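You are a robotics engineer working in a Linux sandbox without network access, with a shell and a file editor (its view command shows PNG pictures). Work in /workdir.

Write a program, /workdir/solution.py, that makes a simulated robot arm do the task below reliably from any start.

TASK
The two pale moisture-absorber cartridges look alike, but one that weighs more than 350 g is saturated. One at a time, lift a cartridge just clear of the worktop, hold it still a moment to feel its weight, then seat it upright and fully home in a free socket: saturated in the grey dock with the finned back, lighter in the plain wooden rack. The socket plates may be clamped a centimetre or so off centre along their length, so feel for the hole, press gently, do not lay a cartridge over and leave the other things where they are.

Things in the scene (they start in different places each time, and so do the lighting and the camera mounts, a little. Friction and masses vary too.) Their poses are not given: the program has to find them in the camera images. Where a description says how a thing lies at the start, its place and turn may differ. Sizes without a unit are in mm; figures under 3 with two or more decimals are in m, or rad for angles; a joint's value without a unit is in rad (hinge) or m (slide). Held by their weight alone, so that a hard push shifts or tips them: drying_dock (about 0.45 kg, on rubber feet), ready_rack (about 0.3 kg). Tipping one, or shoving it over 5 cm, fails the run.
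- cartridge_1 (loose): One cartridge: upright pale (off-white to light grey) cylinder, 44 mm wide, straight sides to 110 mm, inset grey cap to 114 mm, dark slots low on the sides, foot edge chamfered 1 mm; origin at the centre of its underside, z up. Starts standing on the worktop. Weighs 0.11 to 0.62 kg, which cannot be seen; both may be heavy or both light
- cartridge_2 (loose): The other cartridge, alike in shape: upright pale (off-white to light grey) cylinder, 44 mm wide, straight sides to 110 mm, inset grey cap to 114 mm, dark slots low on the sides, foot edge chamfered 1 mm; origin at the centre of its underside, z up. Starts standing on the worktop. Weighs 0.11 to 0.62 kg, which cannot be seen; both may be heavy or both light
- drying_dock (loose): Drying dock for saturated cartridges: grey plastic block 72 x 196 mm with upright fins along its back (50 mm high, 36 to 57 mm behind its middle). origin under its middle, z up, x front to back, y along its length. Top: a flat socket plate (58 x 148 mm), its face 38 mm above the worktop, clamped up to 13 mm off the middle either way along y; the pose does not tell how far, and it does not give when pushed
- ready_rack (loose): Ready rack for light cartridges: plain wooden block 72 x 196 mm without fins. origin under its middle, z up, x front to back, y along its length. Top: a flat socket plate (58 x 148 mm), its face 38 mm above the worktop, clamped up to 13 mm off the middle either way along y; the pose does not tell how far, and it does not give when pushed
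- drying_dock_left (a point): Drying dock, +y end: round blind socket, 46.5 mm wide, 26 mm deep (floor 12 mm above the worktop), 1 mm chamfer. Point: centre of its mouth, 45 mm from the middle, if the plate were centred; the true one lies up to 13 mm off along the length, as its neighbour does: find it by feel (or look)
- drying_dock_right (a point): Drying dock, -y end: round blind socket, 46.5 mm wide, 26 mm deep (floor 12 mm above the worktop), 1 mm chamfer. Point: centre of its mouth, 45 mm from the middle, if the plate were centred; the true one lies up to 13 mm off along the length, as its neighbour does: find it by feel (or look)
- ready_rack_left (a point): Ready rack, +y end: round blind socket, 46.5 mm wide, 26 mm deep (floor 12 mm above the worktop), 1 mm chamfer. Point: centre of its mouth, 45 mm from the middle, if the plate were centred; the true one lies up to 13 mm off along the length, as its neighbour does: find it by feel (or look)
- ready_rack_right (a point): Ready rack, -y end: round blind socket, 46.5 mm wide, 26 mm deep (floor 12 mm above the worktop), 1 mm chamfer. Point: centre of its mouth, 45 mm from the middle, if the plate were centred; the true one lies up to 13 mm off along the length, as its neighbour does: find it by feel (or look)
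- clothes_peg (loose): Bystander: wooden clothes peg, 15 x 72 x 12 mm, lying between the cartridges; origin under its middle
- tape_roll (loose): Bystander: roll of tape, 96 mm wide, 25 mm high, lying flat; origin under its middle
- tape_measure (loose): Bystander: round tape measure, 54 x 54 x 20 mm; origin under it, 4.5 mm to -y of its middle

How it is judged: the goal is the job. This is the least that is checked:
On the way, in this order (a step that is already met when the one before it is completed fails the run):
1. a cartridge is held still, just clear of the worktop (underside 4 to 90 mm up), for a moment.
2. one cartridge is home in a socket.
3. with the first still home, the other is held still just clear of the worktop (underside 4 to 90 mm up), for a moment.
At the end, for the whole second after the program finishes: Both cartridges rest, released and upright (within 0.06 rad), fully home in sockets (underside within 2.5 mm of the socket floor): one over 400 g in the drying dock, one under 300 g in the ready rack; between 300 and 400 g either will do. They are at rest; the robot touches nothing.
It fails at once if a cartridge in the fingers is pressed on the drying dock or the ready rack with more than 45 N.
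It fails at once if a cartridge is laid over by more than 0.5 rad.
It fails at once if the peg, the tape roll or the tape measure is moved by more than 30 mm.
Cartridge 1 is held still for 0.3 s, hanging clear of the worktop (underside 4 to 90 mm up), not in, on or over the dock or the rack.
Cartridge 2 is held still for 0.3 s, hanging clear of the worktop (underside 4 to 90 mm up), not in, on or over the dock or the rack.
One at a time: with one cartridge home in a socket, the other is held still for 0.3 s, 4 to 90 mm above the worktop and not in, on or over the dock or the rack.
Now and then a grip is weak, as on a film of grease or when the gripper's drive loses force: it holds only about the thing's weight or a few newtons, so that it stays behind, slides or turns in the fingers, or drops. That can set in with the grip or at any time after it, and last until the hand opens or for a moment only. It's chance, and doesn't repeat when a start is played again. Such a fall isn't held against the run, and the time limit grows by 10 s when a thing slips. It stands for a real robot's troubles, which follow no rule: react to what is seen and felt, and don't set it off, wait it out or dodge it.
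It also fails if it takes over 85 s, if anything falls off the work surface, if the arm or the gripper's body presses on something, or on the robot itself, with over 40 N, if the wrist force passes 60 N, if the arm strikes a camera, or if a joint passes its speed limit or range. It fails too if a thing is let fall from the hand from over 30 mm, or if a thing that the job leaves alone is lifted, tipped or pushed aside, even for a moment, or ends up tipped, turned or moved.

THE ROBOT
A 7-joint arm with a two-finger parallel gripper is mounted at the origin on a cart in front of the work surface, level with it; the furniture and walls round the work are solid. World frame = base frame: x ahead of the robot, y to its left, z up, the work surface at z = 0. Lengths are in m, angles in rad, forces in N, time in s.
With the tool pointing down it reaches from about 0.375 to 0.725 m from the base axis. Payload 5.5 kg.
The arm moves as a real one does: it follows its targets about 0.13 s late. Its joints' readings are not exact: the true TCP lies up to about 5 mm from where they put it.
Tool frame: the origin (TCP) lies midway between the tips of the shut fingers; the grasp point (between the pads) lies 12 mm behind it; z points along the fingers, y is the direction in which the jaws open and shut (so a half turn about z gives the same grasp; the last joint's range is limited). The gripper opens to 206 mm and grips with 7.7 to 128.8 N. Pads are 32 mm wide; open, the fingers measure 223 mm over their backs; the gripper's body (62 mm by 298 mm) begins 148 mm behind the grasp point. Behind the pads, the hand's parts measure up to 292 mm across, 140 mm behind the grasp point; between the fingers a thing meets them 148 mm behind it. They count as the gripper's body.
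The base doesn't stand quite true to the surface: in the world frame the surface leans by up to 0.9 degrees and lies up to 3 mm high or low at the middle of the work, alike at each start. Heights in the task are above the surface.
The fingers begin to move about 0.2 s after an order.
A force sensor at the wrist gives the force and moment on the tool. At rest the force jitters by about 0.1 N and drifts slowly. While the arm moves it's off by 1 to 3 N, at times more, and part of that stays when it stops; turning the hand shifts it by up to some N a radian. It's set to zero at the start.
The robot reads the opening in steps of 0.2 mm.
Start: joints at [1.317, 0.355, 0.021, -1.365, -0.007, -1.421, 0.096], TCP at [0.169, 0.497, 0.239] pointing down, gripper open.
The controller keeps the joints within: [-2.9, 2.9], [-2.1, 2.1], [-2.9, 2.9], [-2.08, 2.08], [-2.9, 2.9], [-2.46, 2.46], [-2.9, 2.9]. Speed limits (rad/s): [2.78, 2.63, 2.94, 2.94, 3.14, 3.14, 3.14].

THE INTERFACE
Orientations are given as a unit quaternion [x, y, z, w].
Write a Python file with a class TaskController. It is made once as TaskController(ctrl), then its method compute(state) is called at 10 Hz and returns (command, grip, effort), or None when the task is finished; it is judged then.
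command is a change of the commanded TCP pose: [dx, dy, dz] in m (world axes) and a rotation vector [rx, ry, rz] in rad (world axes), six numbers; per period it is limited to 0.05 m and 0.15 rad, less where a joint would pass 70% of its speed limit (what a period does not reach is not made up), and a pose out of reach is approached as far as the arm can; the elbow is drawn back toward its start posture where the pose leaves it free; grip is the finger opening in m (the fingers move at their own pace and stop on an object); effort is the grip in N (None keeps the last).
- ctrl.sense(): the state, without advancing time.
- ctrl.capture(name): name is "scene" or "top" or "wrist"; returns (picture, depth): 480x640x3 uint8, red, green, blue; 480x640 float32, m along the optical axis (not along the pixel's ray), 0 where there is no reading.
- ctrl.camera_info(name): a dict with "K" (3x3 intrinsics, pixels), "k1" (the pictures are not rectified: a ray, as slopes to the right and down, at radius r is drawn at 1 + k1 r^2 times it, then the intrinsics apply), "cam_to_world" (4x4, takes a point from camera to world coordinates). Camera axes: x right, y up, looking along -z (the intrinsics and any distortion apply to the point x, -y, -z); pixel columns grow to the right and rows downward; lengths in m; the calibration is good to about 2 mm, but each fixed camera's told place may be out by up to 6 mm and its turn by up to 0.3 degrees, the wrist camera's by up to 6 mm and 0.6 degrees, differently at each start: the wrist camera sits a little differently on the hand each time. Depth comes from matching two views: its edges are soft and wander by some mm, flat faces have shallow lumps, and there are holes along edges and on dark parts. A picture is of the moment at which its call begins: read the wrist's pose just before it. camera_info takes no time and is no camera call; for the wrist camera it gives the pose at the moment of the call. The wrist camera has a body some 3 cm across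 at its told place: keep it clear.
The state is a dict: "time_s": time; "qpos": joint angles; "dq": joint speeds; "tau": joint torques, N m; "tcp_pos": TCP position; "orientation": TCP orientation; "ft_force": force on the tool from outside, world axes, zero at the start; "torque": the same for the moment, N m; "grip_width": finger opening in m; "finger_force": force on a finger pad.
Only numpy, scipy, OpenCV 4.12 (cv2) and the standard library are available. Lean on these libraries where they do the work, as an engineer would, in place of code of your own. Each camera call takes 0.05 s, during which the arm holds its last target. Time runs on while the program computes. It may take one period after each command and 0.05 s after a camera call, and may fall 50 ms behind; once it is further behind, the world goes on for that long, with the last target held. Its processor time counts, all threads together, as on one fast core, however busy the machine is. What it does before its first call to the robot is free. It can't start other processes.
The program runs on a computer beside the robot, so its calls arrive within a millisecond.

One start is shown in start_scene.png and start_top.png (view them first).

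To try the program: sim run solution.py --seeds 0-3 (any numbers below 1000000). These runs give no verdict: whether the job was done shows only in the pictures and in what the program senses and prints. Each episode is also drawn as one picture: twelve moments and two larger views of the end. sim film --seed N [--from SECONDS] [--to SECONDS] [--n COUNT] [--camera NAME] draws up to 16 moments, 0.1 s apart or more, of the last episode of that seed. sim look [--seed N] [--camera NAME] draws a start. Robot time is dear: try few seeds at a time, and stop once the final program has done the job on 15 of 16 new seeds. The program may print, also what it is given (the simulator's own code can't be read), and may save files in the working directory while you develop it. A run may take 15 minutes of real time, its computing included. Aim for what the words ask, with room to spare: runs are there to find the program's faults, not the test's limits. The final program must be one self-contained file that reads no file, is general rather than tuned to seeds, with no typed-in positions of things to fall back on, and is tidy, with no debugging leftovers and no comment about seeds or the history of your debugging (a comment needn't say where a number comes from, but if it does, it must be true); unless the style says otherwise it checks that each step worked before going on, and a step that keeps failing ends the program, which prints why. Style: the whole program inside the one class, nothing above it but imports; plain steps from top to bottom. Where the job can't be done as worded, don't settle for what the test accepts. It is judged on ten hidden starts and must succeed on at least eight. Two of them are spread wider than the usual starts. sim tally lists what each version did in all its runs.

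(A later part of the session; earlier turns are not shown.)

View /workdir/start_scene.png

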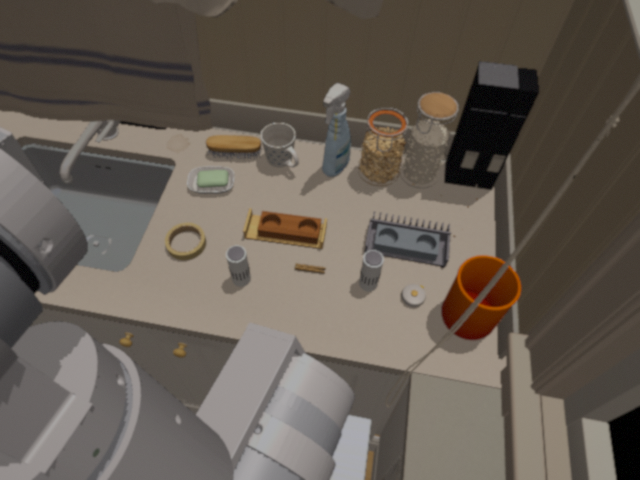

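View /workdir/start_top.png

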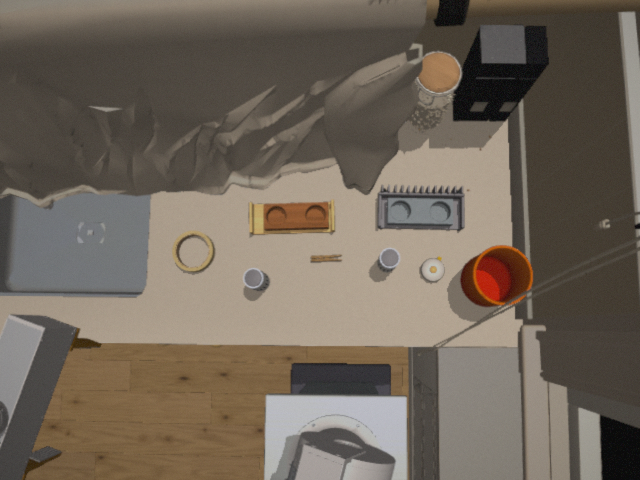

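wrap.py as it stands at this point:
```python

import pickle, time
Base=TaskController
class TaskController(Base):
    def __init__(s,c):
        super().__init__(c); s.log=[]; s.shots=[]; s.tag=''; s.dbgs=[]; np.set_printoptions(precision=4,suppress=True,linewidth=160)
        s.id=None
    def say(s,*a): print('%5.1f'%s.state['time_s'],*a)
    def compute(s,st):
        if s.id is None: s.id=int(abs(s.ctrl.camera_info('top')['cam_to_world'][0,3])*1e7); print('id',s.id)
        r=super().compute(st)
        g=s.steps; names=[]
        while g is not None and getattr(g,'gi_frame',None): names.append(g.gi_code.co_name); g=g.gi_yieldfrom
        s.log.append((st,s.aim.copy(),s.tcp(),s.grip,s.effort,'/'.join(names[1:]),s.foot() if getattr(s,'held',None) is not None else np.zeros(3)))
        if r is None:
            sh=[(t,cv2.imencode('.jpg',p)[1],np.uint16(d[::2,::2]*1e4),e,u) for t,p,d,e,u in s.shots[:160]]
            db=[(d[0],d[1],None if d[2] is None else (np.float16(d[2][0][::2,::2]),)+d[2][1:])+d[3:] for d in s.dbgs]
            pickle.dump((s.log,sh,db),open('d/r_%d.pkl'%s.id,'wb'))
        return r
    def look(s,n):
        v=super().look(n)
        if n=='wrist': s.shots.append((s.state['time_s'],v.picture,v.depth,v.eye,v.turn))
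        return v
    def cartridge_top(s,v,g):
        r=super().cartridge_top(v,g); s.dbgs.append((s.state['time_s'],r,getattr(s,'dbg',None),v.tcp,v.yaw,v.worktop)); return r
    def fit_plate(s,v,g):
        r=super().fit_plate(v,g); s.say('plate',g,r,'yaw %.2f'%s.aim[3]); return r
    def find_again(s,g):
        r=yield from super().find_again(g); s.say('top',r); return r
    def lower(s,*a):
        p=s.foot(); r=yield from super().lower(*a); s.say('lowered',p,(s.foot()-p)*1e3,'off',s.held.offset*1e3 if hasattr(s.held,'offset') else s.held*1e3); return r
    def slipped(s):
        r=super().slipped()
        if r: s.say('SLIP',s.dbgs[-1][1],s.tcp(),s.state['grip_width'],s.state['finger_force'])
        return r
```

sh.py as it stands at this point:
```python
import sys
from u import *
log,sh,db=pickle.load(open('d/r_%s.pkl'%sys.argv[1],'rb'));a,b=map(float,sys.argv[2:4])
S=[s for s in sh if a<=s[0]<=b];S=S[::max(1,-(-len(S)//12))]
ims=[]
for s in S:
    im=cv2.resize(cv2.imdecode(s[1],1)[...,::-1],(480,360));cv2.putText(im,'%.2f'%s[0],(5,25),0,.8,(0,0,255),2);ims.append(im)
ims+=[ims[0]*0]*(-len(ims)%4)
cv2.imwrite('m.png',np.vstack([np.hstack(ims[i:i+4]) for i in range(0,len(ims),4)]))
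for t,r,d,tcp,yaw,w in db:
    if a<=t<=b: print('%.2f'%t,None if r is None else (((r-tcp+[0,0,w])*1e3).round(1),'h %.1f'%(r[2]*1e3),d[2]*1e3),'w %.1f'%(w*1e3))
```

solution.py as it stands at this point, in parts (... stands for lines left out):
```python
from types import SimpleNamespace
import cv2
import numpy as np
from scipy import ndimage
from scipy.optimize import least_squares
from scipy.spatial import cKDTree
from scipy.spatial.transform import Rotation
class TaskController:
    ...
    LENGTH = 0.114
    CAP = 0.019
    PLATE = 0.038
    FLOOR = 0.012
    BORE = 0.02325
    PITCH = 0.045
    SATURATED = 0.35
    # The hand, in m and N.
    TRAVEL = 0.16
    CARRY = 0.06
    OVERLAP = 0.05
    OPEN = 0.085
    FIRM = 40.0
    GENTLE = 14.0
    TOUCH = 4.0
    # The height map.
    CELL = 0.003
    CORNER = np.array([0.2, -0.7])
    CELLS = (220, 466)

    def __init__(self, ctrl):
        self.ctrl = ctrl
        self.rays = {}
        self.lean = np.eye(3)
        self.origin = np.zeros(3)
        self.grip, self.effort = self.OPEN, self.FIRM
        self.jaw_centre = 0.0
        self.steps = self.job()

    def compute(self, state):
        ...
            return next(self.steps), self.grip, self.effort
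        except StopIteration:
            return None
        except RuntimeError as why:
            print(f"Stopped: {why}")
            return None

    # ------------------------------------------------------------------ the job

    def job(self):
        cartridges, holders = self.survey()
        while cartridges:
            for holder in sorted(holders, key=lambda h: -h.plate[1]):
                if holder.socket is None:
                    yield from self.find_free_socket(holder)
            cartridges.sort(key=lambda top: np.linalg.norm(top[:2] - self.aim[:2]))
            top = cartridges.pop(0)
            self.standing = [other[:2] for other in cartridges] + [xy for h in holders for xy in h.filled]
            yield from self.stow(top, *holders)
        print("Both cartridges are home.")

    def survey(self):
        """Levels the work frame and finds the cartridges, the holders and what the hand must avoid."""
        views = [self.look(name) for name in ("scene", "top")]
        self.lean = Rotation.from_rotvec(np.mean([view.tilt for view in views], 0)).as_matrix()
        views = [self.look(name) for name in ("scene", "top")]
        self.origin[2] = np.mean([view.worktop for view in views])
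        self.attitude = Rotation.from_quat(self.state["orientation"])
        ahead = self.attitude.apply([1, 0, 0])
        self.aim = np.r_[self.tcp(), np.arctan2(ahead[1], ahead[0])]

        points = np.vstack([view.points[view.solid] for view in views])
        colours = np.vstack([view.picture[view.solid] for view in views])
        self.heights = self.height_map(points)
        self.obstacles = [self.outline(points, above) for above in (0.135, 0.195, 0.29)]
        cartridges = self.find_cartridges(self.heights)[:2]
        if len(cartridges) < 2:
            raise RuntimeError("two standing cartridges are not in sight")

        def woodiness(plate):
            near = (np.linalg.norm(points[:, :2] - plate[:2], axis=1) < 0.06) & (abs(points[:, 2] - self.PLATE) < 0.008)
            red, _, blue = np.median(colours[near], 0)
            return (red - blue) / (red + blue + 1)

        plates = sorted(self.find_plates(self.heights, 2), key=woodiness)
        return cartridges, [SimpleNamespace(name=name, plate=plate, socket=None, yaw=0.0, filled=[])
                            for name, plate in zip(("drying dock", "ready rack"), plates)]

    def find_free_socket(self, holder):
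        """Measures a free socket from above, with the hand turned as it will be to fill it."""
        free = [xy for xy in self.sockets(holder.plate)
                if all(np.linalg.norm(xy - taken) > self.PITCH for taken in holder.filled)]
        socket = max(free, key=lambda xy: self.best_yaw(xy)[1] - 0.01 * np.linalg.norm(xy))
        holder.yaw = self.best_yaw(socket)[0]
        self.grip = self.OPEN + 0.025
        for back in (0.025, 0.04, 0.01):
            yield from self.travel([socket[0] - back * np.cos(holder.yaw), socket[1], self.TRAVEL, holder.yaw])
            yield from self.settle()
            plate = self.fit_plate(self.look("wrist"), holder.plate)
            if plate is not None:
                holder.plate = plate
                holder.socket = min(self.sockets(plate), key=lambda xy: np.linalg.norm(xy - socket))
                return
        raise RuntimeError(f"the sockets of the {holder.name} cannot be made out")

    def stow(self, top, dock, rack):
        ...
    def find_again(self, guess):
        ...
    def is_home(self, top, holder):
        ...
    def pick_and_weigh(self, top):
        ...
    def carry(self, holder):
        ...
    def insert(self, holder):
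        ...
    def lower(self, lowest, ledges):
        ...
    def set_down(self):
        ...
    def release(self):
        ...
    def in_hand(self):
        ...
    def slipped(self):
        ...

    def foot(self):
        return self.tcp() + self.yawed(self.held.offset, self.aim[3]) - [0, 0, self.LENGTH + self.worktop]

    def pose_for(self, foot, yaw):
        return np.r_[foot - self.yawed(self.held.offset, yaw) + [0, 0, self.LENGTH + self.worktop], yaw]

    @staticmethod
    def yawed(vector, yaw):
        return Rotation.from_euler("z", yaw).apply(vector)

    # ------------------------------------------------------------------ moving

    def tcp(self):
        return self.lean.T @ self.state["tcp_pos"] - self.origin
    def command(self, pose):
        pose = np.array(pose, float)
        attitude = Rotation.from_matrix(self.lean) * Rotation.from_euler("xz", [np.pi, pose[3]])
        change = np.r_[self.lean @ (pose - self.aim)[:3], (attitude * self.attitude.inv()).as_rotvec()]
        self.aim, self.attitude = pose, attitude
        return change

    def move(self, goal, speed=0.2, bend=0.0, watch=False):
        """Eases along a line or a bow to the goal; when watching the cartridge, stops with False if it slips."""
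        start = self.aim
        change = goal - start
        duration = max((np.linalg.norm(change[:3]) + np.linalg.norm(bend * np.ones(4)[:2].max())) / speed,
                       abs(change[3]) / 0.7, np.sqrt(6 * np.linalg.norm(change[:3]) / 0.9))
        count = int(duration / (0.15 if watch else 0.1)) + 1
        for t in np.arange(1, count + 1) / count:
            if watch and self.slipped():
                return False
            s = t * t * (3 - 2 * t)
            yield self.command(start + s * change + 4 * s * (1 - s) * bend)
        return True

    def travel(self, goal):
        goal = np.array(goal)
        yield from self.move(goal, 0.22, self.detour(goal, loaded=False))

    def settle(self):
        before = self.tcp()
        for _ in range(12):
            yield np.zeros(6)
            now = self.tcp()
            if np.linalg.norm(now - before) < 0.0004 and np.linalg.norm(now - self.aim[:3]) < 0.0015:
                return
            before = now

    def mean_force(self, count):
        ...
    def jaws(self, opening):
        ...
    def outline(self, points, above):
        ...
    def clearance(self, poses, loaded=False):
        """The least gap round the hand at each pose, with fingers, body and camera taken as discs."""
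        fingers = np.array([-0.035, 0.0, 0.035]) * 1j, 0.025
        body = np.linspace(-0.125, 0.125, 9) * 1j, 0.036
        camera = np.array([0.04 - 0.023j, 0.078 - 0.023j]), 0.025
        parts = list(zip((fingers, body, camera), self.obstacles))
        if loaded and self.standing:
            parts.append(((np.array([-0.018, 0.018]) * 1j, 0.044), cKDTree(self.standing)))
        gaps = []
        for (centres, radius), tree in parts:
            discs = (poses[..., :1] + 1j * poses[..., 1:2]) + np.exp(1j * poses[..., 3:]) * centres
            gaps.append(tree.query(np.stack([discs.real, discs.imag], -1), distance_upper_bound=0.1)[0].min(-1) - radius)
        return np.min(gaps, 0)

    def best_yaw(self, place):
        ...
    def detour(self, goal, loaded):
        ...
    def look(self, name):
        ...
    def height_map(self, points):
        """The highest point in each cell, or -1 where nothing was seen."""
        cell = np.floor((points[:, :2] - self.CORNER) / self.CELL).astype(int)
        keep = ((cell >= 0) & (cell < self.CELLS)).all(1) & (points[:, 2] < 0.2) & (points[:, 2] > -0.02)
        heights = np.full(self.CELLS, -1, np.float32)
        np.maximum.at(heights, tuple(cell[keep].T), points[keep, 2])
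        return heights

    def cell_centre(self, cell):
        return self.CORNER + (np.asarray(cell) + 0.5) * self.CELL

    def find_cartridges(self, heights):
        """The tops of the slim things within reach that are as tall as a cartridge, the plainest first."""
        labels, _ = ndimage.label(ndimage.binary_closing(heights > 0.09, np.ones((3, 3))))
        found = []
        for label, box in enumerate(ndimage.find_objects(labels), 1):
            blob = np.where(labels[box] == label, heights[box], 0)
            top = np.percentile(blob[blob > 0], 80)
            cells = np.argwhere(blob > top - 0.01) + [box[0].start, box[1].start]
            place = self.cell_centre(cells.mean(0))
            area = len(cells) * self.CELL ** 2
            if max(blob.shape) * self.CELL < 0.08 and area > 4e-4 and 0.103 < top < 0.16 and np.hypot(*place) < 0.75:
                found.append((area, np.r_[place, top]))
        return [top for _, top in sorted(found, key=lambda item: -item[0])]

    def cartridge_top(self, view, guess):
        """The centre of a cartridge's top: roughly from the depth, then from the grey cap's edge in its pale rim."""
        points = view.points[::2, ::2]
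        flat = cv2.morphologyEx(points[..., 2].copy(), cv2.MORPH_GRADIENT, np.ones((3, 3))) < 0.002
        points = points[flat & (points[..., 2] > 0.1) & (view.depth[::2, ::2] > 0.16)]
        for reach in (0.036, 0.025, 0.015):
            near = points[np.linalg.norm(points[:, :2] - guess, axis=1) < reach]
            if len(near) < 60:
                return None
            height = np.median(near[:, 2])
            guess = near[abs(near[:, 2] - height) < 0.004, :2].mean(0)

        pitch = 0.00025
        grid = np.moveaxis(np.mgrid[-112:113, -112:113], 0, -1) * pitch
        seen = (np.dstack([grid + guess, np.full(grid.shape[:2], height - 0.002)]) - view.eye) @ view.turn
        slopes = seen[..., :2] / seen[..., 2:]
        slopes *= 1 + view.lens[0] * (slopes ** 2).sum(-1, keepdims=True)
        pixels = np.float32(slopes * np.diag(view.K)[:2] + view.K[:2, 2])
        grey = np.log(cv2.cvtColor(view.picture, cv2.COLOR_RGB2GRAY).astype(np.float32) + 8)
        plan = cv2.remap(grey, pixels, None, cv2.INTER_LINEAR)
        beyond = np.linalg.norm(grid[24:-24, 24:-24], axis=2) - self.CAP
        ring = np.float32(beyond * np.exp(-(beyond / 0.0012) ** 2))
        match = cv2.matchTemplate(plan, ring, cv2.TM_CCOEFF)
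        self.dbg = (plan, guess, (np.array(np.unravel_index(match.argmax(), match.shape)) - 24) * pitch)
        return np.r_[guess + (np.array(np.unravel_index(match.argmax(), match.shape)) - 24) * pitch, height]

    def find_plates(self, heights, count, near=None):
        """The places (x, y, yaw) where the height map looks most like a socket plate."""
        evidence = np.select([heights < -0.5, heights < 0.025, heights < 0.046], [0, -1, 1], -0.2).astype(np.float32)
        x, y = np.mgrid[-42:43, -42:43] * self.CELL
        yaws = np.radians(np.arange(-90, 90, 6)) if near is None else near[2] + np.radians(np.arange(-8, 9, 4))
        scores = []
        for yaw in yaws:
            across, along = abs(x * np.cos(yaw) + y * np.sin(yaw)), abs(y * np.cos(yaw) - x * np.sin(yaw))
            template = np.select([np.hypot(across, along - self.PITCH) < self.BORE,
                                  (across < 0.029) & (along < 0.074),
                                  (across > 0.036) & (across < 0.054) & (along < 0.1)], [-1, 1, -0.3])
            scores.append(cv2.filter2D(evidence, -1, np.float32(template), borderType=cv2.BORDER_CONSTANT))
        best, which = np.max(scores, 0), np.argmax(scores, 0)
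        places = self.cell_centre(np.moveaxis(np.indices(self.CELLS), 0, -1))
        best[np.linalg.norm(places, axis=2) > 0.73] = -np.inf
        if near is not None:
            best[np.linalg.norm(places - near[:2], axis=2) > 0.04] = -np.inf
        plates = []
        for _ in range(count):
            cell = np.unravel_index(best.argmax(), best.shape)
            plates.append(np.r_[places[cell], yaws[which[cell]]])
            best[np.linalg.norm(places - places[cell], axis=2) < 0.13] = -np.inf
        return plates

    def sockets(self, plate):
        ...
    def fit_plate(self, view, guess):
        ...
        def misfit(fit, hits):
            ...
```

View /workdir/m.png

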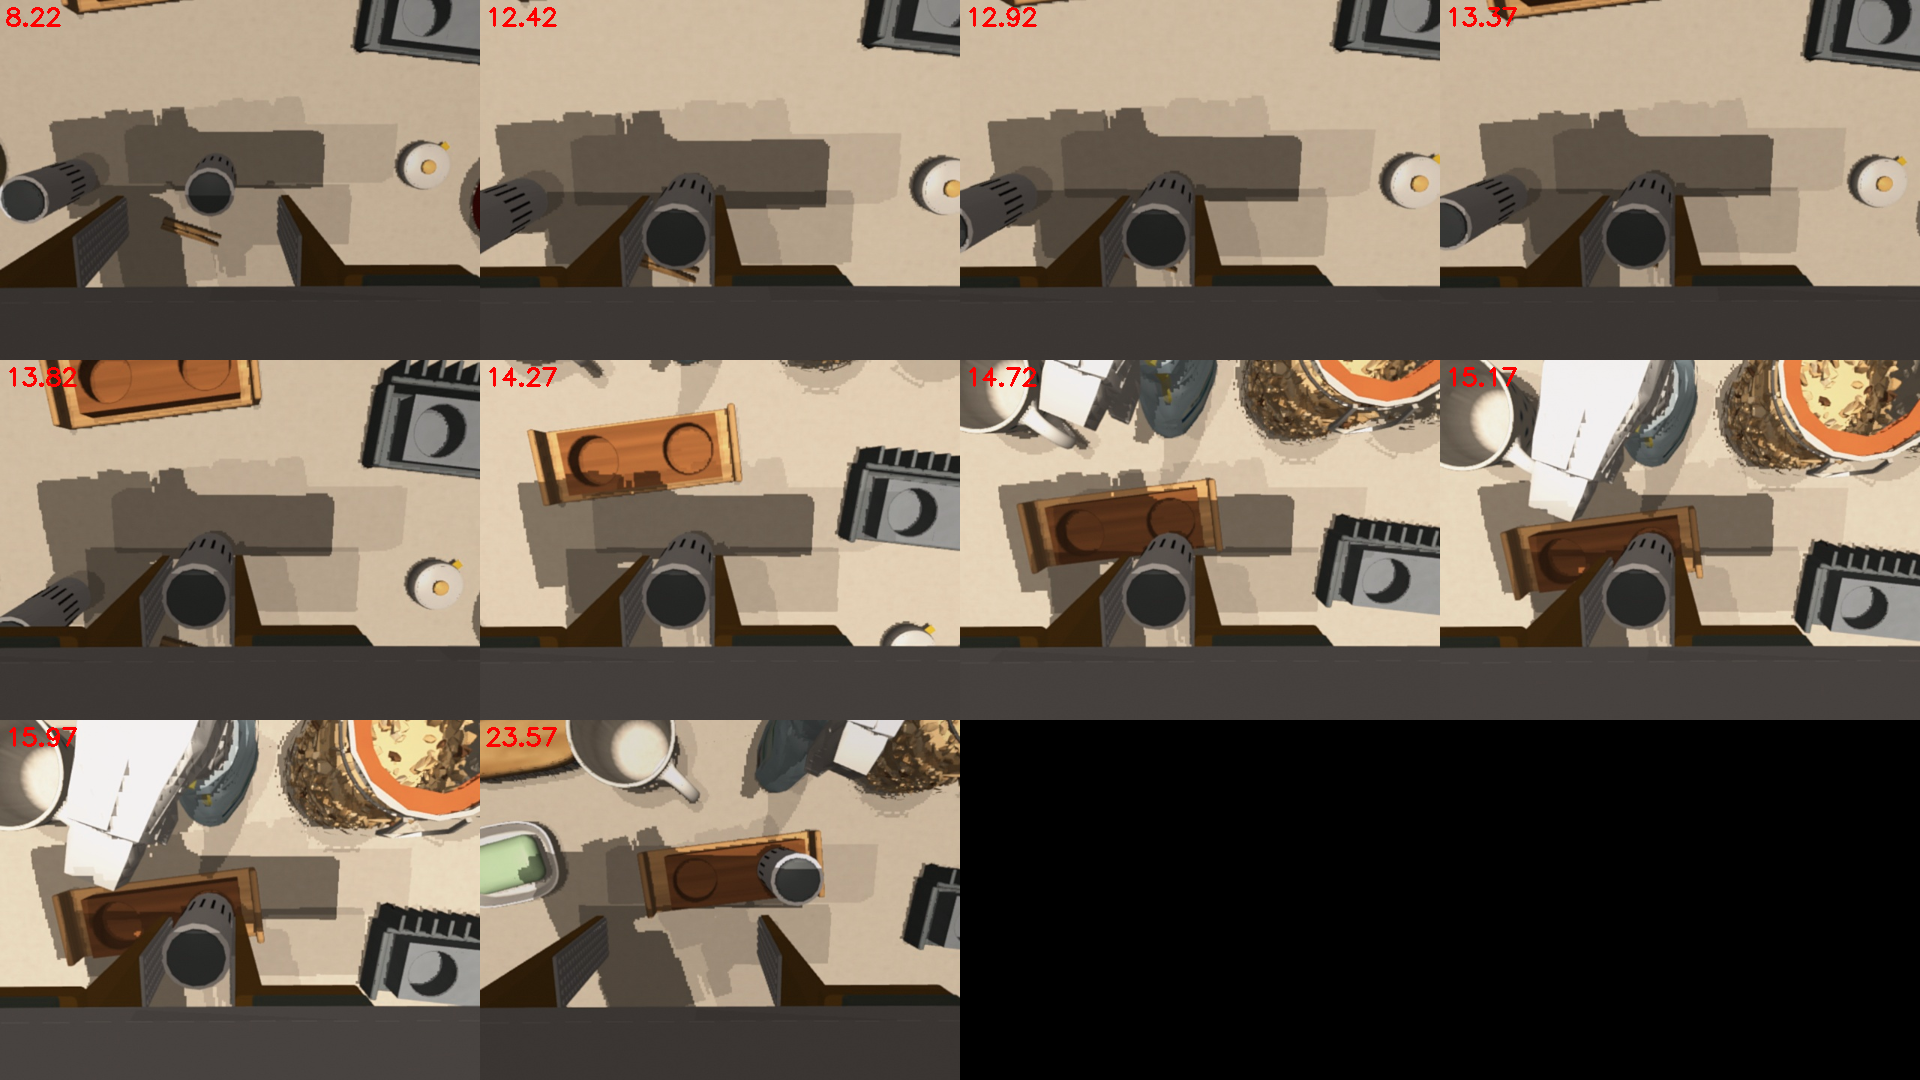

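```bash
cd /workdir; cat solution.py > e1.py; cat >> e1.py <<'E'

Base=TaskController
class TaskController(Base):
    def job(s):
        s.survey(); s.standing=[]
        np.set_printoptions(precision=2,suppress=True,linewidth=200)
        def rd(n):
            o=[]
            for _ in range(n):
                yield np.zeros(6); o.append(s.state['ft_force'][2])
            return np.array(o)
        for x,y in ((.42,.2),(.52,.05),(.43,-.15),(.54,-.1),(.5,.2),(.4,0)):
            yield from s.travel([x,y,.24,0])
            yield from s.move([x,y,.14,0],.12); yield from s.settle()
            a=yield from rd(10)
            yield from s.move([x,y,.15,0],.02); yield from s.settle()
            b=yield from rd(10)
            yield from s.move([x,y,.166,0],.02); yield from s.settle()
            c=yield from rd(10)
            print(*[k.reshape(2,5).mean(1) for k in (a,b,c)],'sd %.2f'%c.std())
E
sim run e1.py --seeds 20
```

```text
seed 20: ran (47.85 s, 0.25 s of it while the program computed)
  peaks (forces smoothed over 0.04 s; joint_speed as a share of its limit): {'wrist_N': 2.22, 'joint_speed': 0.21}
  printed:
    [0.35 0.36] [0.14 0.3 ] [-0.05 -0.03] sd 0.09
    [0.15 0.08] [-0.01  0.14] [0.21 0.15] sd 0.09
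    [0.18 0.19] [-0.19  0.06] [-0.18 -0.33] sd 0.10
    [0.3 0.3] [0.24 0.11] [-0.15 -0.13] sd 0.06
    [-0.01 -0.02] [-0.22 -0.15] [-0.24 -0.17] sd 0.10
    [-0.08 -0.09] [-0.    0.07] [0.09 0.09] sd 0.06
seed 20 drawn, picture: /workdir/pics/film_23_20.png
1 run
```

```bash
cd /workdir; python3 - <<'E'
s=open('solution.py').read()
a=s.index("    # ------------------------------------------------------------------ the job")
b=s.index("    def survey(self):")
s=s[:a]+'''    # ------------------------------------------------------------------ the job

    def job(self):
        cartridges, holders = self.survey()
        yield from self.find_free_sockets(holders)
        while cartridges:
            cartridges.sort(key=lambda top: np.linalg.norm(top[:2] - self.aim[:2]))
            top = cartridges.pop(0)
            self.others = [other[:2] for other in cartridges] + [xy for holder in holders for xy in holder.filled]
            yield from self.stow(top, *holders)
            if cartridges:
                yield from self.find_free_sockets(holders)
        print("Both cartridges are home.")

'''+s[b:]
s=s.replace('''        self.heights = self.height_map(points)
''','''        heights = self.height_map(points)
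''').replace("self.find_cartridges(self.heights)","self.find_cartridges(heights)").replace("self.find_plates(self.heights, 2)","self.find_plates(heights, 2)")
a=s.index("    def find_free_socket(self, holder):")
b=s.index("    @staticmethod\n    def yawed")
s=s[:a]+'''    def find_free_sockets(self, holders):
        """Measures a free socket of each holder that lacks one, with the hand turned as it will be to fill it."""
        for holder in sorted(holders, key=lambda holder: np.linalg.norm(holder.plate[:2] - self.aim[:2])):
            if holder.socket is not None:
                continue
            free = [xy for xy in self.sockets(holder.plate)
                    if all(np.linalg.norm(xy - taken) > self.PITCH for taken in holder.filled)]
            socket = max(free, key=lambda xy: self.best_yaw(xy)[1] - 0.01 * np.linalg.norm(xy))
            holder.yaw = self.best_yaw(socket)[0]
            self.grip = self.OPEN + 0.025
            for back in (0.025, 0.05, 0.0):
                view = yield from self.look_down(socket - [back * np.cos(holder.yaw), 0], holder.yaw)
                plate = self.fit_plate(view, holder.plate)
                if plate is not None:
                    break
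            else:
                raise RuntimeError(f"the sockets of the {holder.name} cannot be made out")
            holder.plate = plate
            holder.socket = min(self.sockets(plate), key=lambda xy: np.linalg.norm(xy - socket))

    def stow(self, top, dock, rack):
        """Picks, weighs and seats one cartridge, taking it afresh after a slip or a failed insertion."""
        holder = None
        top = yield from self.find_again(top)
        for _ in range(5):
            on_worktop = top[2] < self.LENGTH + 0.006
            mass = yield from self.pick_and_weigh(top, on_worktop)
            if mass is not None and (on_worktop or holder is None):
                holder = dock if mass > self.SATURATED else rack
                print(f"The cartridge weighs {1000 * mass:.0f} g: it goes to the {holder.name}.")
            if mass is None or not (yield from self.carry(holder)) or not (yield from self.insert(holder)):
                yield from self.set_down()
            top = yield from self.find_again((yield from self.release()))
            if holder and self.is_home(top, holder):
                holder.filled.append(top[:2])
                holder.socket = None
                print(f"The cartridge is home in the {holder.name}.")
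                return
            if holder and on_worktop and self.disturbed(holder):
                holder.socket = None
                yield from self.find_free_sockets([holder])
                top = yield from self.find_again(top)
        raise RuntimeError("the cartridge could not be seated in five tries")

    def find_again(self, guess):
        """Hovers over the cartridge that should stand near the guess and returns the centre of its top."""
        for _ in range(3):
            near = np.linalg.norm(guess[:2] - self.aim[:2]) < 0.02
            view = yield from self.look_down(guess[:2], self.aim[3] if near else self.best_yaw(guess[:2])[0])
            found = self.cartridge_top(view, guess[:2])
            if found is not None:
                return found[0]
            views = [view, self.look("scene"), self.look("top")]
            tops = [top for view in views for top in self.find_cartridges(self.height_map(view.points[view.solid]))
                    if all(np.linalg.norm(top[:2] - other) > 0.035 for other in self.others)]
            if not tops:
                break
            guess = tops[0]
        raise RuntimeError("the cartridge is not standing anywhere in sight")

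    def is_home(self, top, holder):
        in_socket = np.linalg.norm(self.sockets(holder.plate) - top[:2], axis=1).min() < 0.03
        return in_socket and abs(top[2] - self.LENGTH - self.FLOOR) < 0.002

    def disturbed(self, holder):
        """Whether the hand has been near enough to the holder to have nudged it."""
        return np.linalg.norm(self.sockets(holder.plate) - self.aim[:2], axis=1).min() < 0.08

    def pick_and_weigh(self, top, on_worktop):
        """Lifts the cartridge just clear and returns its mass, or None if the grip did not hold."""
        yaw = self.aim[3]
        self.grip, self.effort = self.OPEN, self.FIRM
        if on_worktop:
            self.bare[np.linalg.norm(self.places - top[:2], axis=2) < 0.04] = True
        place = top[:2] - self.yawed([0, self.jaw_centre, 0], yaw)[:2]
        yield from self.move([*place, self.aim[2], yaw])
        yield from self.move([*place, self.worktop + top[2] - self.OVERLAP, yaw], 0.1)
        masses = []
        while True:
            yield from self.settle()
            empty = yield from self.mean_force(5)
            yield from self.jaws(0.0)
            self.held = self.in_hand()
            if self.held is None:
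                print("The fingers missed the cartridge.")
                return None
            yield from self.move(self.aim + [0, 0, 0.014, 0], 0.02)
            yield from self.settle()
            loaded = yield from self.mean_force(7)
            if self.slipped():
                return None
            self.held = self.in_hand() or self.held
            self.jaw_centre = self.held.top[1]
            masses.append((empty - loaded)[2] / 9.81)
            if abs(masses[0] - self.SATURATED) > 0.04 or len(masses) == 2 or not on_worktop:
                return np.mean(masses)
            # Too near the limit for one reading: stand it down and weigh it once more.
            yield from self.lower([0.0])
            yield from self.jaws(self.RELEASED)

    def carry(self, holder):
        """Takes the cartridge to just above the socket; False if it has to be put down on the way."""
        if not self.upright():
            return False
        up = self.aim + [0, 0, self.CARRY - self.foot()[2], 0]
        over = self.pose_for([*holder.socket, self.CARRY], holder.yaw)
        if not (yield from self.move(up, 0.06, watch=True)):
            return False
        if (yield from self.move(over, 0.11, self.detour(over, loaded=True), watch=True)):
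            return True
        # After a slip right at the socket, the socket is the nearest safe place.
        self.held = self.in_hand()
        return (self.held is not None and self.upright() and self.foot()[2] > self.PLATE - 0.002
                and np.linalg.norm(self.aim[:2] - over[:2]) < 0.02)

    def insert(self, holder):
        """Feels for the hole, first where it was seen and then round about, and lowers the cartridge home."""
        yield from self.move(self.pose_for([*holder.socket, self.PLATE + 0.007], holder.yaw), 0.03)
        self.effort = self.GENTLE
        for along, across in ((0, 0), (4, 0), (-4, 0), (0, 4), (0, -4), (8, 0), (-8, 0), (12, 0), (-12, 0)):
            self.held = self.in_hand()
            if self.held is None or not self.upright():
                return False
            if self.foot()[2] > self.PLATE - 0.005:
                spot = holder.socket + self.yawed([across, along, 0], holder.plate[2])[:2] / 1000
                yield from self.move(self.pose_for([*spot, self.PLATE + 0.003], holder.yaw), 0.02)
                yield from self.settle()
            yield from self.lower([self.PLATE, self.FLOOR])
            self.held = self.in_hand()
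            if self.held is None:
                return False
            if self.foot()[2] < self.FLOOR + 0.003:
                return True
            yield from self.move(self.aim + [0, 0, self.PLATE + 0.004 - self.foot()[2], 0], 0.03)
            yield from self.settle()
            if self.slipped():
                return False
        print("The hole was not found.")
        return False

    def lower(self, ledges):
        """Lowers the foot until it rests on something, slowly near the ledges, giving way to side forces."""
        rest = yield from self.mean_force(2)
        while self.foot()[2] > min(ledges) - 0.003:
            force = self.lean.T @ (self.state["ft_force"] - rest)
            if force[2] > self.TOUCH:
                yield self.command(self.aim + [0, 0, 0.8 * (self.tcp()[2] - self.aim[2]), 0])
                return
            side = np.linalg.norm(force[:2])
            give = force[:2] / max(side, 1e-6) * np.clip(0.0002 * (side - 1.0), 0, 0.0006)
            aimed = self.foot()[2] + self.aim[2] - self.tcp()[2]
            slow = any(self.foot()[2] > ledge - 0.002 and aimed < ledge + 0.004 for ledge in ledges)
            yield self.command(self.aim + [*give, -0.0006 if slow else -0.002, 0])

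    def set_down(self):
        """Stands a badly held cartridge on the nearest bare patch of the worktop, if it still comes along."""
        self.held = self.in_hand()
        if self.held is None or self.foot()[2] < 0.002:
            return
        room = ndimage.distance_transform_edt(self.bare) * self.CELL
        spots = self.places[(room > 0.028) & (abs(np.linalg.norm(self.places, axis=2) - 0.55) < 0.16)]
        spots = spots[self.clearance(np.c_[spots, np.tile([0, self.aim[3]], (len(spots), 1))], loaded=True) > 0.01]
        if len(spots) == 0:
            raise RuntimeError("there is no room to put the cartridge down")
        foot = self.foot() + self.aim[:3] - self.tcp()
        spot = spots[np.linalg.norm(spots - foot[:2], axis=1).argmin()]
        if np.linalg.norm(spot - foot[:2]) > 0.004:
            self.effort = self.FIRM
            yield from self.move(self.aim + [0, 0, self.CARRY - foot[2], 0], 0.06)
            yield from self.settle()
            self.held = self.in_hand()
            if self.held is None or self.foot()[2] < self.PLATE + 0.004:
                return
            over = self.pose_for([*spot, self.CARRY], self.aim[3])
            yield from self.move(over, 0.11, self.detour(over, loaded=True))
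            self.held = self.in_hand()
            if self.held is None:
                return
        self.effort = self.GENTLE
        yield from self.move(self.pose_for([*spot, min(self.foot()[2], 0.008)], self.aim[3]), 0.06)
        yield from self.settle()
        self.held = self.in_hand()
        if self.held is not None and self.foot()[2] > 0.001:
            yield from self.lower([0.0])

    def release(self):
        """Opens the hand, draws it up and returns where the cartridge should stand."""
        yield from self.jaws(self.RELEASED)
        yield from self.move([*self.aim[:2], self.TRAVEL, self.aim[3]], 0.1)
        self.grip = self.OPEN
        return self.aim[:2]

    # ------------------------------------------------------------------ the cartridge in the hand

    def in_hand(self):
        """The held cartridge's top (from the TCP) and axis, in the hand's axes; None if the hand is empty."""
        if not 0.038 < self.state["grip_width"] < 0.055:
            return None
        view = self.look("wrist")
        found = self.cartridge_top(view, view.tcp[:2])
        if found is None:
            return None
        self.worktop = view.worktop
        top, axis = self.yawed([found[0] + [0, 0, view.worktop] - view.tcp, found[1]], -view.yaw)
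        return SimpleNamespace(top=top, axis=axis)

    def slipped(self):
        now = self.in_hand()
        if now is not None and np.linalg.norm(now.top - self.held.top) < 0.0025:
            return False
        print("The cartridge slipped.")
        return True

    def upright(self):
        return np.linalg.norm(self.held.axis[:2]) < 0.04

    def foot_offset(self, yaw):
        """From the TCP to the cartridge's foot; a lean too slight to be measured is taken as none."""
        axis = np.array([0, 0, 1]) if np.linalg.norm(self.held.axis[:2]) < 0.02 else self.held.axis
        return self.yawed(self.held.top - self.LENGTH * axis, yaw) - [0, 0, self.worktop]

    def foot(self):
        return self.tcp() + self.foot_offset(self.aim[3])

    def pose_for(self, foot, yaw):
        return np.r_[foot - self.foot_offset(yaw), yaw]

'''+s[b:]
s=s.replace("self.standing","self.others")
a=s.index("    def move(self");b=s.index("    def settle(self")
s=s[:a]+'''    def move(self, goal, speed=0.2, bend=(0, 0, 0, 0), watch=False):
        """Eases along a line or a bow to the goal; when watching the cartridge, stops with False if it slips."""
        start, change, bend = self.aim, goal - self.aim, np.array(bend)
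        length = np.hypot(np.linalg.norm(change[:3]), 2.5 * np.linalg.norm(bend[:2]))
        duration = max(length / speed, abs(change[3]) / 0.7, np.sqrt(length / 0.15))
        count = int(duration / (0.15 if watch else 0.1)) + 1
        for t in np.arange(1, count + 1) / count:
            if watch and self.slipped():
                return False
            s = t * t * (3 - 2 * t)
            yield self.command(start + s * change + 4 * s * (1 - s) * bend)
        return True

    def look_down(self, place, yaw):
        """Takes the empty hand over a place, looks, and notes where the worktop is bare."""
        goal = np.array([*place, self.TRAVEL, yaw])
        yield from self.move(goal, 0.22, self.detour(goal, loaded=False))
        yield from self.settle()
        if np.linalg.norm(self.tcp() - goal[:3]) > 0.01:
            raise RuntimeError("the arm cannot reach the place it has to go to")
        view = self.look("wrist")
        self.worktop = view.worktop
        heights = self.height_map(view.points[view.solid & (view.points[..., 2] < 0.13)])
        self.bare[heights > -0.5] = abs(heights[heights > -0.5]) < 0.005
        return view

'''+s[b:]
s=s.replace("    TRAVEL = 0.16\n","    TRAVEL = 0.175\n").replace("    OPEN = 0.085\n","    OPEN = 0.085\n    RELEASED = 0.066\n")
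s=s.replace('''        self.jaw_centre = 0.0
''','''        self.jaw_centre = 0.0
        self.places = self.CORNER + (np.moveaxis(np.indices(self.CELLS), 0, -1) + 0.5) * self.CELL
        self.bare = np.zeros(self.CELLS, bool)
''')
s=s.replace('''    def cell_centre(self, cell):
        return self.CORNER + (np.asarray(cell) + 0.5) * self.CELL

''','')
s=s.replace('''            cells = np.argwhere(blob > top - 0.01) + [box[0].start, box[1].start]
            place = self.cell_centre(cells.mean(0))
''','''            cells = self.places[box][blob > top - 0.01]
            place = cells.mean(0)
''').replace('''        places = self.cell_centre(np.moveaxis(np.indices(self.CELLS), 0, -1))
''','''        places = self.places
''')
s=s.replace('''"""The centre of a cartridge's top: roughly from the depth, then from the grey cap's edge in its pale rim."""''','''"""A cartridge's top and axis from the depth, centred on the grey cap's edge in its pale rim; or None."""''')
a=s.index("        self.dbg =");b=s.index("    def find_plates")
s=s[:a]+'''        centre = guess + (np.array(np.unravel_index(match.argmax(), match.shape)) - 24) * pitch

        cap = points[(np.linalg.norm(points[:, :2] - centre, axis=1) < 0.014) & (abs(points[:, 2] - height) < 0.006)]
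        if len(cap) < 60:
            return None
        plane = np.linalg.lstsq(np.c_[cap[:, :2] - centre, np.ones(len(cap))], cap[:, 2], rcond=None)[0]
        axis = np.r_[-plane[:2], 1]
        return np.r_[centre, plane[2]], axis / np.linalg.norm(axis)

'''+s[b:]
open('solution.py','w').write(s)
w=open('wrap.py').read()
w=w.replace("s.held.offset*1e3 if hasattr(s.held,'offset') else s.held*1e3","s.held.top*1e3,s.held.axis")
w=w.replace("s.say('top',r)","s.say('top',r,s.dbgs[-1][1][1])")
open('wrap.py','w').write(w)
t=open('sh.py').read()
t=t.replace("(((r-tcp+[0,0,w])*1e3).round(1),'h %.1f'%(r[2]*1e3),d[2]*1e3)","(((r[0]-tcp+[0,0,w])*1e3).round(1),'h %.1f'%(r[0][2]*1e3),r[1][:2])")
open('sh.py','w').write(t)
E
cat solution.py wrap.py > dev.py; sim run dev.py --seeds 1
```

```text
seed 1: ran (42.43 s, 0.38 s of it while the program computed)
  peaks (forces smoothed over 0.04 s; joint_speed as a share of its limit): {'wrist_N': 13.12, 'joint_speed': 0.28}
  printed:
    id 3135646
      4.2 plate [0.6695 0.1115 0.    ] [ 0.668   0.1114 -0.0442] yaw 0.00
      6.9 plate [ 0.6455 -0.2485  0.2094] [ 0.642  -0.25    0.1714] yaw 0.00
      8.2 top [ 0.5216 -0.1411  0.1146] [ 0.0044 -0.0058  1.    ]
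    The cartridge weighs 281 g: it goes to the ready rack.
     19.9 lowered [0.6659 0.0663 0.0412] [  0.6915   0.5432 -28.2756] off [-0.34    4.7433 50.3763] [-0.0007  0.0095  1.    ]
     22.0 top [0.6667 0.0669 0.1268] [ 0.0003 -0.0006  1.    ]
    The cartridge is home in the ready rack.
     24.1 plate [ 0.668   0.1114 -0.0442] [ 0.6699  0.1118 -0.0442] yaw -0.44
     25.8 top [0.527  0.195  0.1146] [0.0082 0.0048 1.    ]
    The cartridge weighs 486 g: it goes to the drying dock.
     39.1 lowered [ 0.6343 -0.2053  0.041 ] [  0.6048  -0.1751 -28.0422] off [-0.819   4.6688 50.1698] [0.0035 0.0004 1.    ]
     41.0 top [ 0.6351 -0.2045  0.1271] [ 0.0063 -0.0005  1.    ]
    The cartridge is home in the drying dock.
    Both cartridges are home.
seed 1 drawn, picture: /workdir/pics/film_24_1.png
1 run
```

```bash
cd /workdir; python3 sh.py 3135646 8 42 | awk 'NR%2'; sim run dev.py --seeds 21-26
```

```text
8.22 (array([  1.8,  -1.5, -58.7]), 'h 114.6', array([ 0.0044, -0.0058])) w 2.5
12.62 (array([-0.3,  5. , 50.4]), 'h 129.0', array([0.0001, 0.0069])) w 2.8
12.62 (array([-0.3,  5. , 50.4]), 'h 129.1', array([-0.0009,  0.0031])) w 2.8
13.02 (array([-0.2,  4.9, 50.4]), 'h 134.1', array([0.0028, 0.0113])) w 2.8
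13.32 (array([-0.4,  5. , 50.4]), 'h 159.6', array([-0.0093,  0.0094])) w 2.7
13.62 (array([-0.5,  4.9, 50.4]), 'h 174.3', array([-0.0097,  0.0083])) w 2.7
13.92 (array([-0.5,  4.8, 50.4]), 'h 176.9', array([-0.0018,  0.0135])) w 2.6
14.22 (array([-0.4,  4.8, 50.4]), 'h 174.7', array([-0.001 ,  0.0045])) w 2.5
14.52 (array([-0.3,  4.8, 50.4]), 'h 174.8', array([-0.0023,  0.0133])) w 2.3
14.82 (array([-0.4,  4.7, 50.4]), 'h 175.0', array([-0.0021,  0.0102])) w 2.0
15.12 (array([-0.3,  4.6, 50.4]), 'h 175.3', array([-0.0003,  0.0084])) w 1.7
15.42 (array([-0.4,  4.5, 50.4]), 'h 175.6', array([0.0043, 0.0057])) w 1.5
15.72 (array([-0.7,  4.7, 50.4]), 'h 175.7', array([0.002 , 0.0075])) w 1.4
19.92 (array([-0.4,  4.6, 50.4]), 'h 126.8', array([0.0033, 0.0047])) w 1.5
25.77 (array([  4.9,  -2.4, -60.1]), 'h 114.6', array([0.0082, 0.0048])) w 1.0
30.27 (array([-0.4,  4. , 49.9]), 'h 129.2', array([-0.0033,  0.0043])) w 1.5
30.27 (array([-0.5,  4.1, 50. ]), 'h 129.4', array([-0.0032, -0.0018])) w 1.4
30.67 (array([-0.3,  4. , 50. ]), 'h 132.1', array([-0.0014,  0.0056])) w 1.4
30.97 (array([-0.6,  4. , 50. ]), 'h 158.8', array([-0.0036, -0.0007])) w 1.4
31.27 (array([-0.8,  3.9, 50. ]), 'h 173.5', array([-0.005 , -0.0005])) w 1.3
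31.57 (array([-0.4,  4. , 50. ]), 'h 173.6', array([0.0066, 0.    ])) w 1.3
31.87 (array([-0.7,  4.1, 50. ]), 'h 174.0', array([0.0008, 0.0072])) w 1.4
32.17 (array([-0.7,  4.2, 50.1]), 'h 174.6', array([-0.0063,  0.0037])) w 1.5
32.47 (array([-0.6,  4.2, 50.1]), 'h 174.4', array([0.0029, 0.0015])) w 1.6
32.77 (array([-0.7,  4.2, 50.1]), 'h 173.5', array([-0.0035,  0.0037])) w 1.8
33.07 (array([-0.9,  4.2, 50.2]), 'h 173.6', array([ 0.002 , -0.0007])) w 2.0
33.37 (array([-0.8,  4.5, 50.2]), 'h 173.6', array([ 0.0013, -0.0008])) w 2.1
33.67 (array([-1. ,  4.6, 50.3]), 'h 173.5', array([-0.0025, -0.0055])) w 2.2
33.97 (array([-1.1,  4.7, 50.2]), 'h 173.5', array([0.0023, 0.0008])) w 2.3
34.27 (array([-0.9,  4.6, 50.2]), 'h 173.5', array([ 0.0022, -0.0004])) w 2.4
34.57 (array([-1. ,  4.7, 50.2]), 'h 173.5', array([-0.0001, -0.0036])) w 2.5
34.87 (array([-0.8,  4.7, 50.2]), 'h 173.5', array([-0.0055,  0.0008])) w 2.5
39.07 (array([-0.7,  4.8, 50.2]), 'h 126.9', array([ 0.0013, -0.0062])) w 2.6
seed 21: ran (47.11 s, 0.41 s of it while the program computed)
  peaks (forces smoothed over 0.04 s; joint_speed as a share of its limit): {'wrist_N': 20.08, 'joint_speed': 0.21}
  printed:
    id 3126043
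      3.1 plate [ 0.5075  0.2825 -0.2094] [ 0.5085  0.2762 -0.1733] yaw 0.00
      5.7 plate [ 0.5315 -0.0235 -0.2094] [ 0.5335 -0.0295 -0.1627] yaw 0.00
      7.7 top [ 0.5089 -0.1913  0.1141] [-0.0066  0.0181  0.9998]
     13.9 lowered [ 0.5087 -0.1893  0.0149] [ -0.3412   0.0979 -14.7685] off [-1.1371  1.8668 49.7624] [-0.0053  0.0039  1.    ]
    The cartridge weighs 353 g: it goes to the drying dock.
     27.0 lowered [0.5004 0.232  0.0411] [  0.7997   0.1071 -28.7869] off [-0.5563  0.7988 50.011 ] [-0.0025  0.0094  1.    ]
     29.0 top [0.5012 0.2326 0.1263] [-0.0018  0.0005  1.    ]
    The cartridge is home in the drying dock.
     30.1 plate [ 0.5085  0.2762 -0.1733] [ 0.5084  0.2758 -0.1733] yaw 0.00
     31.6 top [0.4846 0.1246 0.1141] [ 0.0063 -0.0032  1.    ]
    The cartridge weighs 291 g: it goes to the ready rack.
     43.6 lowered [ 0.5261 -0.0735  0.041 ] [  0.5688  -0.1537 -29.1057] off [-0.8498  1.3069 49.6438] [-0.0056 -0.0056  1.    ]
     45.7 top [ 0.527  -0.0731  0.1261] [-0.0082 -0.0034  1.    ]
    The cartridge is home in the ready rack.
    Both cartridges are home.
seed 22: ran (44.33 s, 0.43 s of it while the program computed)
  peaks (forces smoothed over 0.04 s; joint_speed as a share of its limit): {'wrist_N': 31.65, 'joint_speed': 0.4}
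  printed:
    id 3159973
      3.9 plate [0.6125 0.1355 0.1047] [0.6139 0.1289 0.1298] yaw 0.00
      6.2 plate [ 0.6095 -0.1255  0.    ] [ 0.6124 -0.1285  0.0627] yaw 0.00
      7.7 top [ 0.4853 -0.2525  0.1144] [ 0.0065 -0.0034  1.    ]
    The cartridge weighs 603 g: it goes to the drying dock.
     18.8 lowered [ 0.6095 -0.0832  0.0407] [  1.1368   0.0618 -22.9556] off [-1.0623 -0.2699 50.5607] [-0.0002  0.0041  1.    ]
     20.7 top [ 0.6099 -0.0827  0.1271] [0.0009 0.0051 1.    ]
    The cartridge is home in the drying dock.
     22.1 plate [ 0.6124 -0.1285  0.0627] [ 0.6112 -0.128   0.0627] yaw 0.00
     24.8 top [0.4481 0.1578 0.1145] [-0.0057  0.0082  0.9999]
     30.7 lowered [0.4481 0.1573 0.0133] [  0.0989  -0.067  -12.8677] off [-0.5129 -1.1498 48.0074] [-0.0029  0.0054  1.    ]
    The cartridge weighs 324 g: it goes to the ready rack.
     40.9 lowered [0.6195 0.0846 0.041 ] [  0.7725   0.1729 -28.3754] off [ 0.325  -0.7444 47.8788] [0.0046 0.0016 1.    ]
     42.9 top [0.6203 0.0855 0.1267] [0.0086 0.0063 0.9999]
    The cartridge is home in the ready rack.
    Both cartridges are home.
seed 23: ran (51.34 s, 0.49 s of it while the program computed)
  peaks (forces smoothed over 0.04 s; joint_speed as a share of its limit): {'wrist_N': 29.56, 'joint_speed': 0.4}
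  printed:
    id 2969456
      4.0 plate [ 0.6275  0.1205 -0.1047] [ 0.634   0.1174 -0.1702] yaw 0.00
      6.5 plate [ 0.5945 -0.2035 -0.1047] [ 0.5978 -0.2043 -0.1311] yaw 0.00
      7.7 top [ 0.4966 -0.1362  0.114 ] [-0.0009  0.0178  0.9998]
    The cartridge weighs 467 g: it goes to the drying dock.
    The cartridge slipped.
     13.1 SLIP (array([ 0.497 , -0.136 ,  0.1671]), array([-0.0019, -0.0051,  1.    ])) [ 0.4975 -0.136   0.123 ] 0.042588 39.99868154525757
     15.7 lowered [ 0.4957 -0.1373  0.0084] [ 0.3647 -0.238  -8.5705] off [-0.3619 -0.2077 46.399 ] [0.     0.0015 1.    ]
     17.7 top [ 0.4967 -0.1369  0.114 ] [ 0.006  -0.0093  0.9999]
    The cartridge weighs 485 g: it goes to the drying dock.
     28.8 lowered [0.6262 0.0731 0.0411] [  1.1372   0.1293 -21.6455] off [-0.4405 -0.1939 49.157 ] [0.0011 0.0078 1.    ]
     30.8 top [0.6269 0.0735 0.1265] [ 0.0041 -0.0026  1.    ]
    The cartridge is home in the drying dock.
     33.0 plate [ 0.634   0.1174 -0.1702] [ 0.6324  0.1182 -0.1702] yaw -0.70
     35.0 top [0.5165 0.1286 0.1141] [0.0022 0.0091 1.    ]
    The cartridge weighs 118 g: it goes to the ready rack.
     47.9 lowered [ 0.6036 -0.1593  0.041 ] [  0.6717   0.0169 -29.1077] off [-0.4566 -0.1827 49.5992] [ 0.003  -0.0063  1.    ]
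     49.9 top [ 0.6039 -0.1581  0.1261] [-0.0003 -0.0031  1.    ]
    The cartridge is home in the ready rack.
    Both cartridges are home.
seed 24: ran (41.69 s, 0.39 s of it while the program computed)
  peaks (forces smoothed over 0.04 s; joint_speed as a share of its limit): {'wrist_N': 30.86, 'joint_speed': 0.37}
  printed:
    id 3122595
      3.9 plate [ 0.4835  0.0605 -0.2094] [ 0.4932  0.0525 -0.171 ] yaw 0.00
      6.1 plate [ 0.6305 -0.1915 -0.1047] [ 0.6415 -0.1987  0.0039] yaw 0.00
      7.4 top [ 0.5219 -0.2208  0.1141] [-0.0145  0.0039  0.9999]
    The cartridge weighs 449 g: it goes to the drying dock.
     18.8 lowered [ 0.6416 -0.1523  0.0411] [  0.4985  -0.9748 -24.1031] off [-0.9338  3.7393 47.9135] [0.0054 0.0016 1.    ]
     20.8 top [ 0.6414 -0.1529  0.1265] [0.0054 0.0005 1.    ]
    The cartridge is home in the drying dock.
     22.6 plate [ 0.6415 -0.1987  0.0039] [ 0.6377 -0.1967  0.0039] yaw 0.70
     25.9 top [0.358  0.2522 0.114 ] [-0.0167 -0.0046  0.9998]
    The cartridge weighs 238 g: it goes to the ready rack.
     38.2 lowered [0.4855 0.0085 0.0411] [  0.4022   0.0451 -29.1187] off [ 0.2409  3.2613 50.0762] [ 0.0006 -0.0046  1.    ]
     40.3 top [0.4854 0.009  0.1261] [0.0052 0.0016 1.    ]
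    The cartridge is home in the ready rack.
    Both cartridges are home.
seed 25: ran (87.8 s, 0.55 s of it while the program computed)
  peaks (forces smoothed over 0.04 s; joint_speed as a share of its limit): {'wrist_N': 24.51, 'joint_speed': 0.25}
  printed:
    id 2954989
      4.2 plate [0.5615 0.0425 0.    ] [ 0.5633  0.0454 -0.0629] yaw 0.00
      6.3 plate [ 0.5765 -0.1915  0.1047] [ 0.5759 -0.1902  0.1096] yaw 0.00
      7.8 top [0.4608 0.0066 0.1143] [-0.0094  0.0095  0.9999]
     14.1 lowered [0.4611 0.0093 0.0144] [  0.4798   0.0352 -14.9392] off [ 0.2537  2.2402 49.7015] [-0.0017 -0.0048  1.    ]
    The cartridge weighs 334 g: it goes to the ready rack.
     24.6 lowered [ 0.571  -0.1451  0.041 ] [  0.5292  -0.0282 -28.987 ] off [ 0.8893  2.4181 50.3222] [ 0.0029 -0.0029  1.    ]
     26.6 top [ 0.5717 -0.1446  0.1263] [-0.0025  0.0015  1.    ]
    The cartridge is home in the ready rack.
     28.6 plate [ 0.5759 -0.1902  0.1096] [ 0.578  -0.1891  0.1096] yaw -0.52
     30.8 top [ 0.3871 -0.2141  0.1141] [0.0129 0.0053 0.9999]
     37.1 lowered [ 0.3832 -0.2032  0.0142] [ -0.2605  -0.1265 -14.8967] off [-7.4643  3.0283 53.5907] [ 0.0346 -0.0071  0.9994]
    The cartridge weighs 325 g: it goes to the ready rack.
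    The cartridge slipped.
     41.1 SLIP (array([ 0.3872, -0.2127,  0.1525]), array([ 0.0133, -0.0065,  0.9999])) [ 0.3862 -0.2151  0.103 ] 0.042588 39.984863474965096
     43.7 lowered [ 0.383  -0.2032  0.0075] [ 0.2591 -0.1053 -8.2838] off [-7.7842  3.7841 54.2839] [ 0.0394 -0.0055  0.9992]
     45.8 top [ 0.3877 -0.2159  0.1141] [0.0043 0.0101 0.9999]
    The cartridge weighs 289 g: it goes to the ready rack.
     52.7 lowered [ 0.3808 -0.2033  0.0089] [ 0.3738  0.5778 -9.6055] off [-9.1776  3.2162 53.346 ] [ 0.0418 -0.0098  0.9991]
     54.7 top [ 0.3865 -0.2156  0.1141] [-0.0014 -0.0078  1.    ]
    The cartridge slipped.
     59.1 SLIP (array([ 0.3825, -0.2082,  0.1257]), array([ 0.0153, -0.0389,  0.9991])) [ 0.3837 -0.217   0.0795] 0.042588 39.99709904193878
     61.5 lowered [ 0.3818 -0.2032  0.0087] [ 0.3234  0.2851 -9.4469] off [-8.0918  3.2043 51.7297] [ 0.0409 -0.0126  0.9991]
     63.8 top [ 0.3868 -0.2161  0.114 ] [-0.003  -0.0019  1.    ]
    The cartridge slipped.
     68.3 SLIP (array([ 0.3827, -0.208 ,  0.1196]), array([ 0.01  , -0.0365,  0.9993])) [ 0.3843 -0.2175  0.0795] 0.042588 40.00048577785492
     70.3 lowered [ 0.3819 -0.2031  0.0061] [-0.1235 -0.3399 -6.942 ] off [-8.7236  3.6181 45.4395] [ 0.0358 -0.0071  0.9993]
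     72.5 top [ 0.3862 -0.2158  0.114 ] [0.0062 0.0002 1.    ]
     78.7 lowered [ 0.3803 -0.2034  0.0137] [  0.5652   0.0964 -14.4088] off [-8.7826  3.0697 53.6399] [ 0.0405 -0.0099  0.9991]
    The cartridge weighs 334 g: it goes to the ready rack.
     84.2 lowered [ 0.3816 -0.2032  0.009 ] [ 0.2092 -0.0798 -9.7399] off [-8.992   3.3295 53.8899] [ 0.0442 -0.0157  0.9989]
     86.3 top [ 0.3864 -0.2166  0.1141] [-0.0069  0.0063  1.    ]
    Stopped: the cartridge could not be seated in five tries
seed 26: ran (40.33 s, 0.47 s of it while the program computed)
  peaks (forces smoothed over 0.04 s; joint_speed as a share of its limit): {'wrist_N': 27.9, 'joint_speed': 0.24}
  printed:
    id 2926015
      3.8 plate [0.5015 0.0245 0.1047] [0.4985 0.0184 0.0648] yaw 0.00
      6.1 plate [ 0.6425 -0.1375 -0.2094] [ 0.641  -0.1471 -0.147 ] yaw 0.00
      8.2 top [ 0.4586 -0.1293  0.1138] [-0.0088  0.0075  0.9999]
    The cartridge weighs 609 g: it goes to the drying dock.
     19.1 lowered [0.4951 0.0633 0.041 ] [  0.7846   1.2448 -22.6015] off [ 0.1086  0.6671 49.5728] [0.0057 0.0247 0.9997]
     21.1 top [0.4963 0.0673 0.1261] [ 0.0082 -0.0049  1.    ]
    The cartridge is home in the drying dock.
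     22.2 plate [0.4985 0.0184 0.0648] [0.4992 0.02   0.0648] yaw 0.00
     24.0 top [0.5367 0.197  0.1138] [-0.0088  0.005   0.9999]
    The cartridge weighs 227 g: it goes to the ready rack.
     37.0 lowered [ 0.6475 -0.1022  0.041 ] [  0.4994   0.0195 -29.5978] off [ 0.7739  0.6703 49.7716] [0.0063 0.0018 1.    ]
     38.9 top [ 0.648  -0.1016  0.1258] [-0.0103  0.0011  0.9999]
    The cartridge is home in the ready rack.
    Both cartridges are home.
seed 21 drawn, picture: /workdir/pics/film_30_21.png
seed 22 drawn, picture: /workdir/pics/film_30_22.png
seed 23 drawn, picture: /workdir/pics/film_30_23.png
seed 24 drawn, picture: /workdir/pics/film_30_24.png
seed 25 drawn, picture: /workdir/pics/film_30_25.png
seed 26 drawn, picture: /workdir/pics/film_30_26.png
6 run
```

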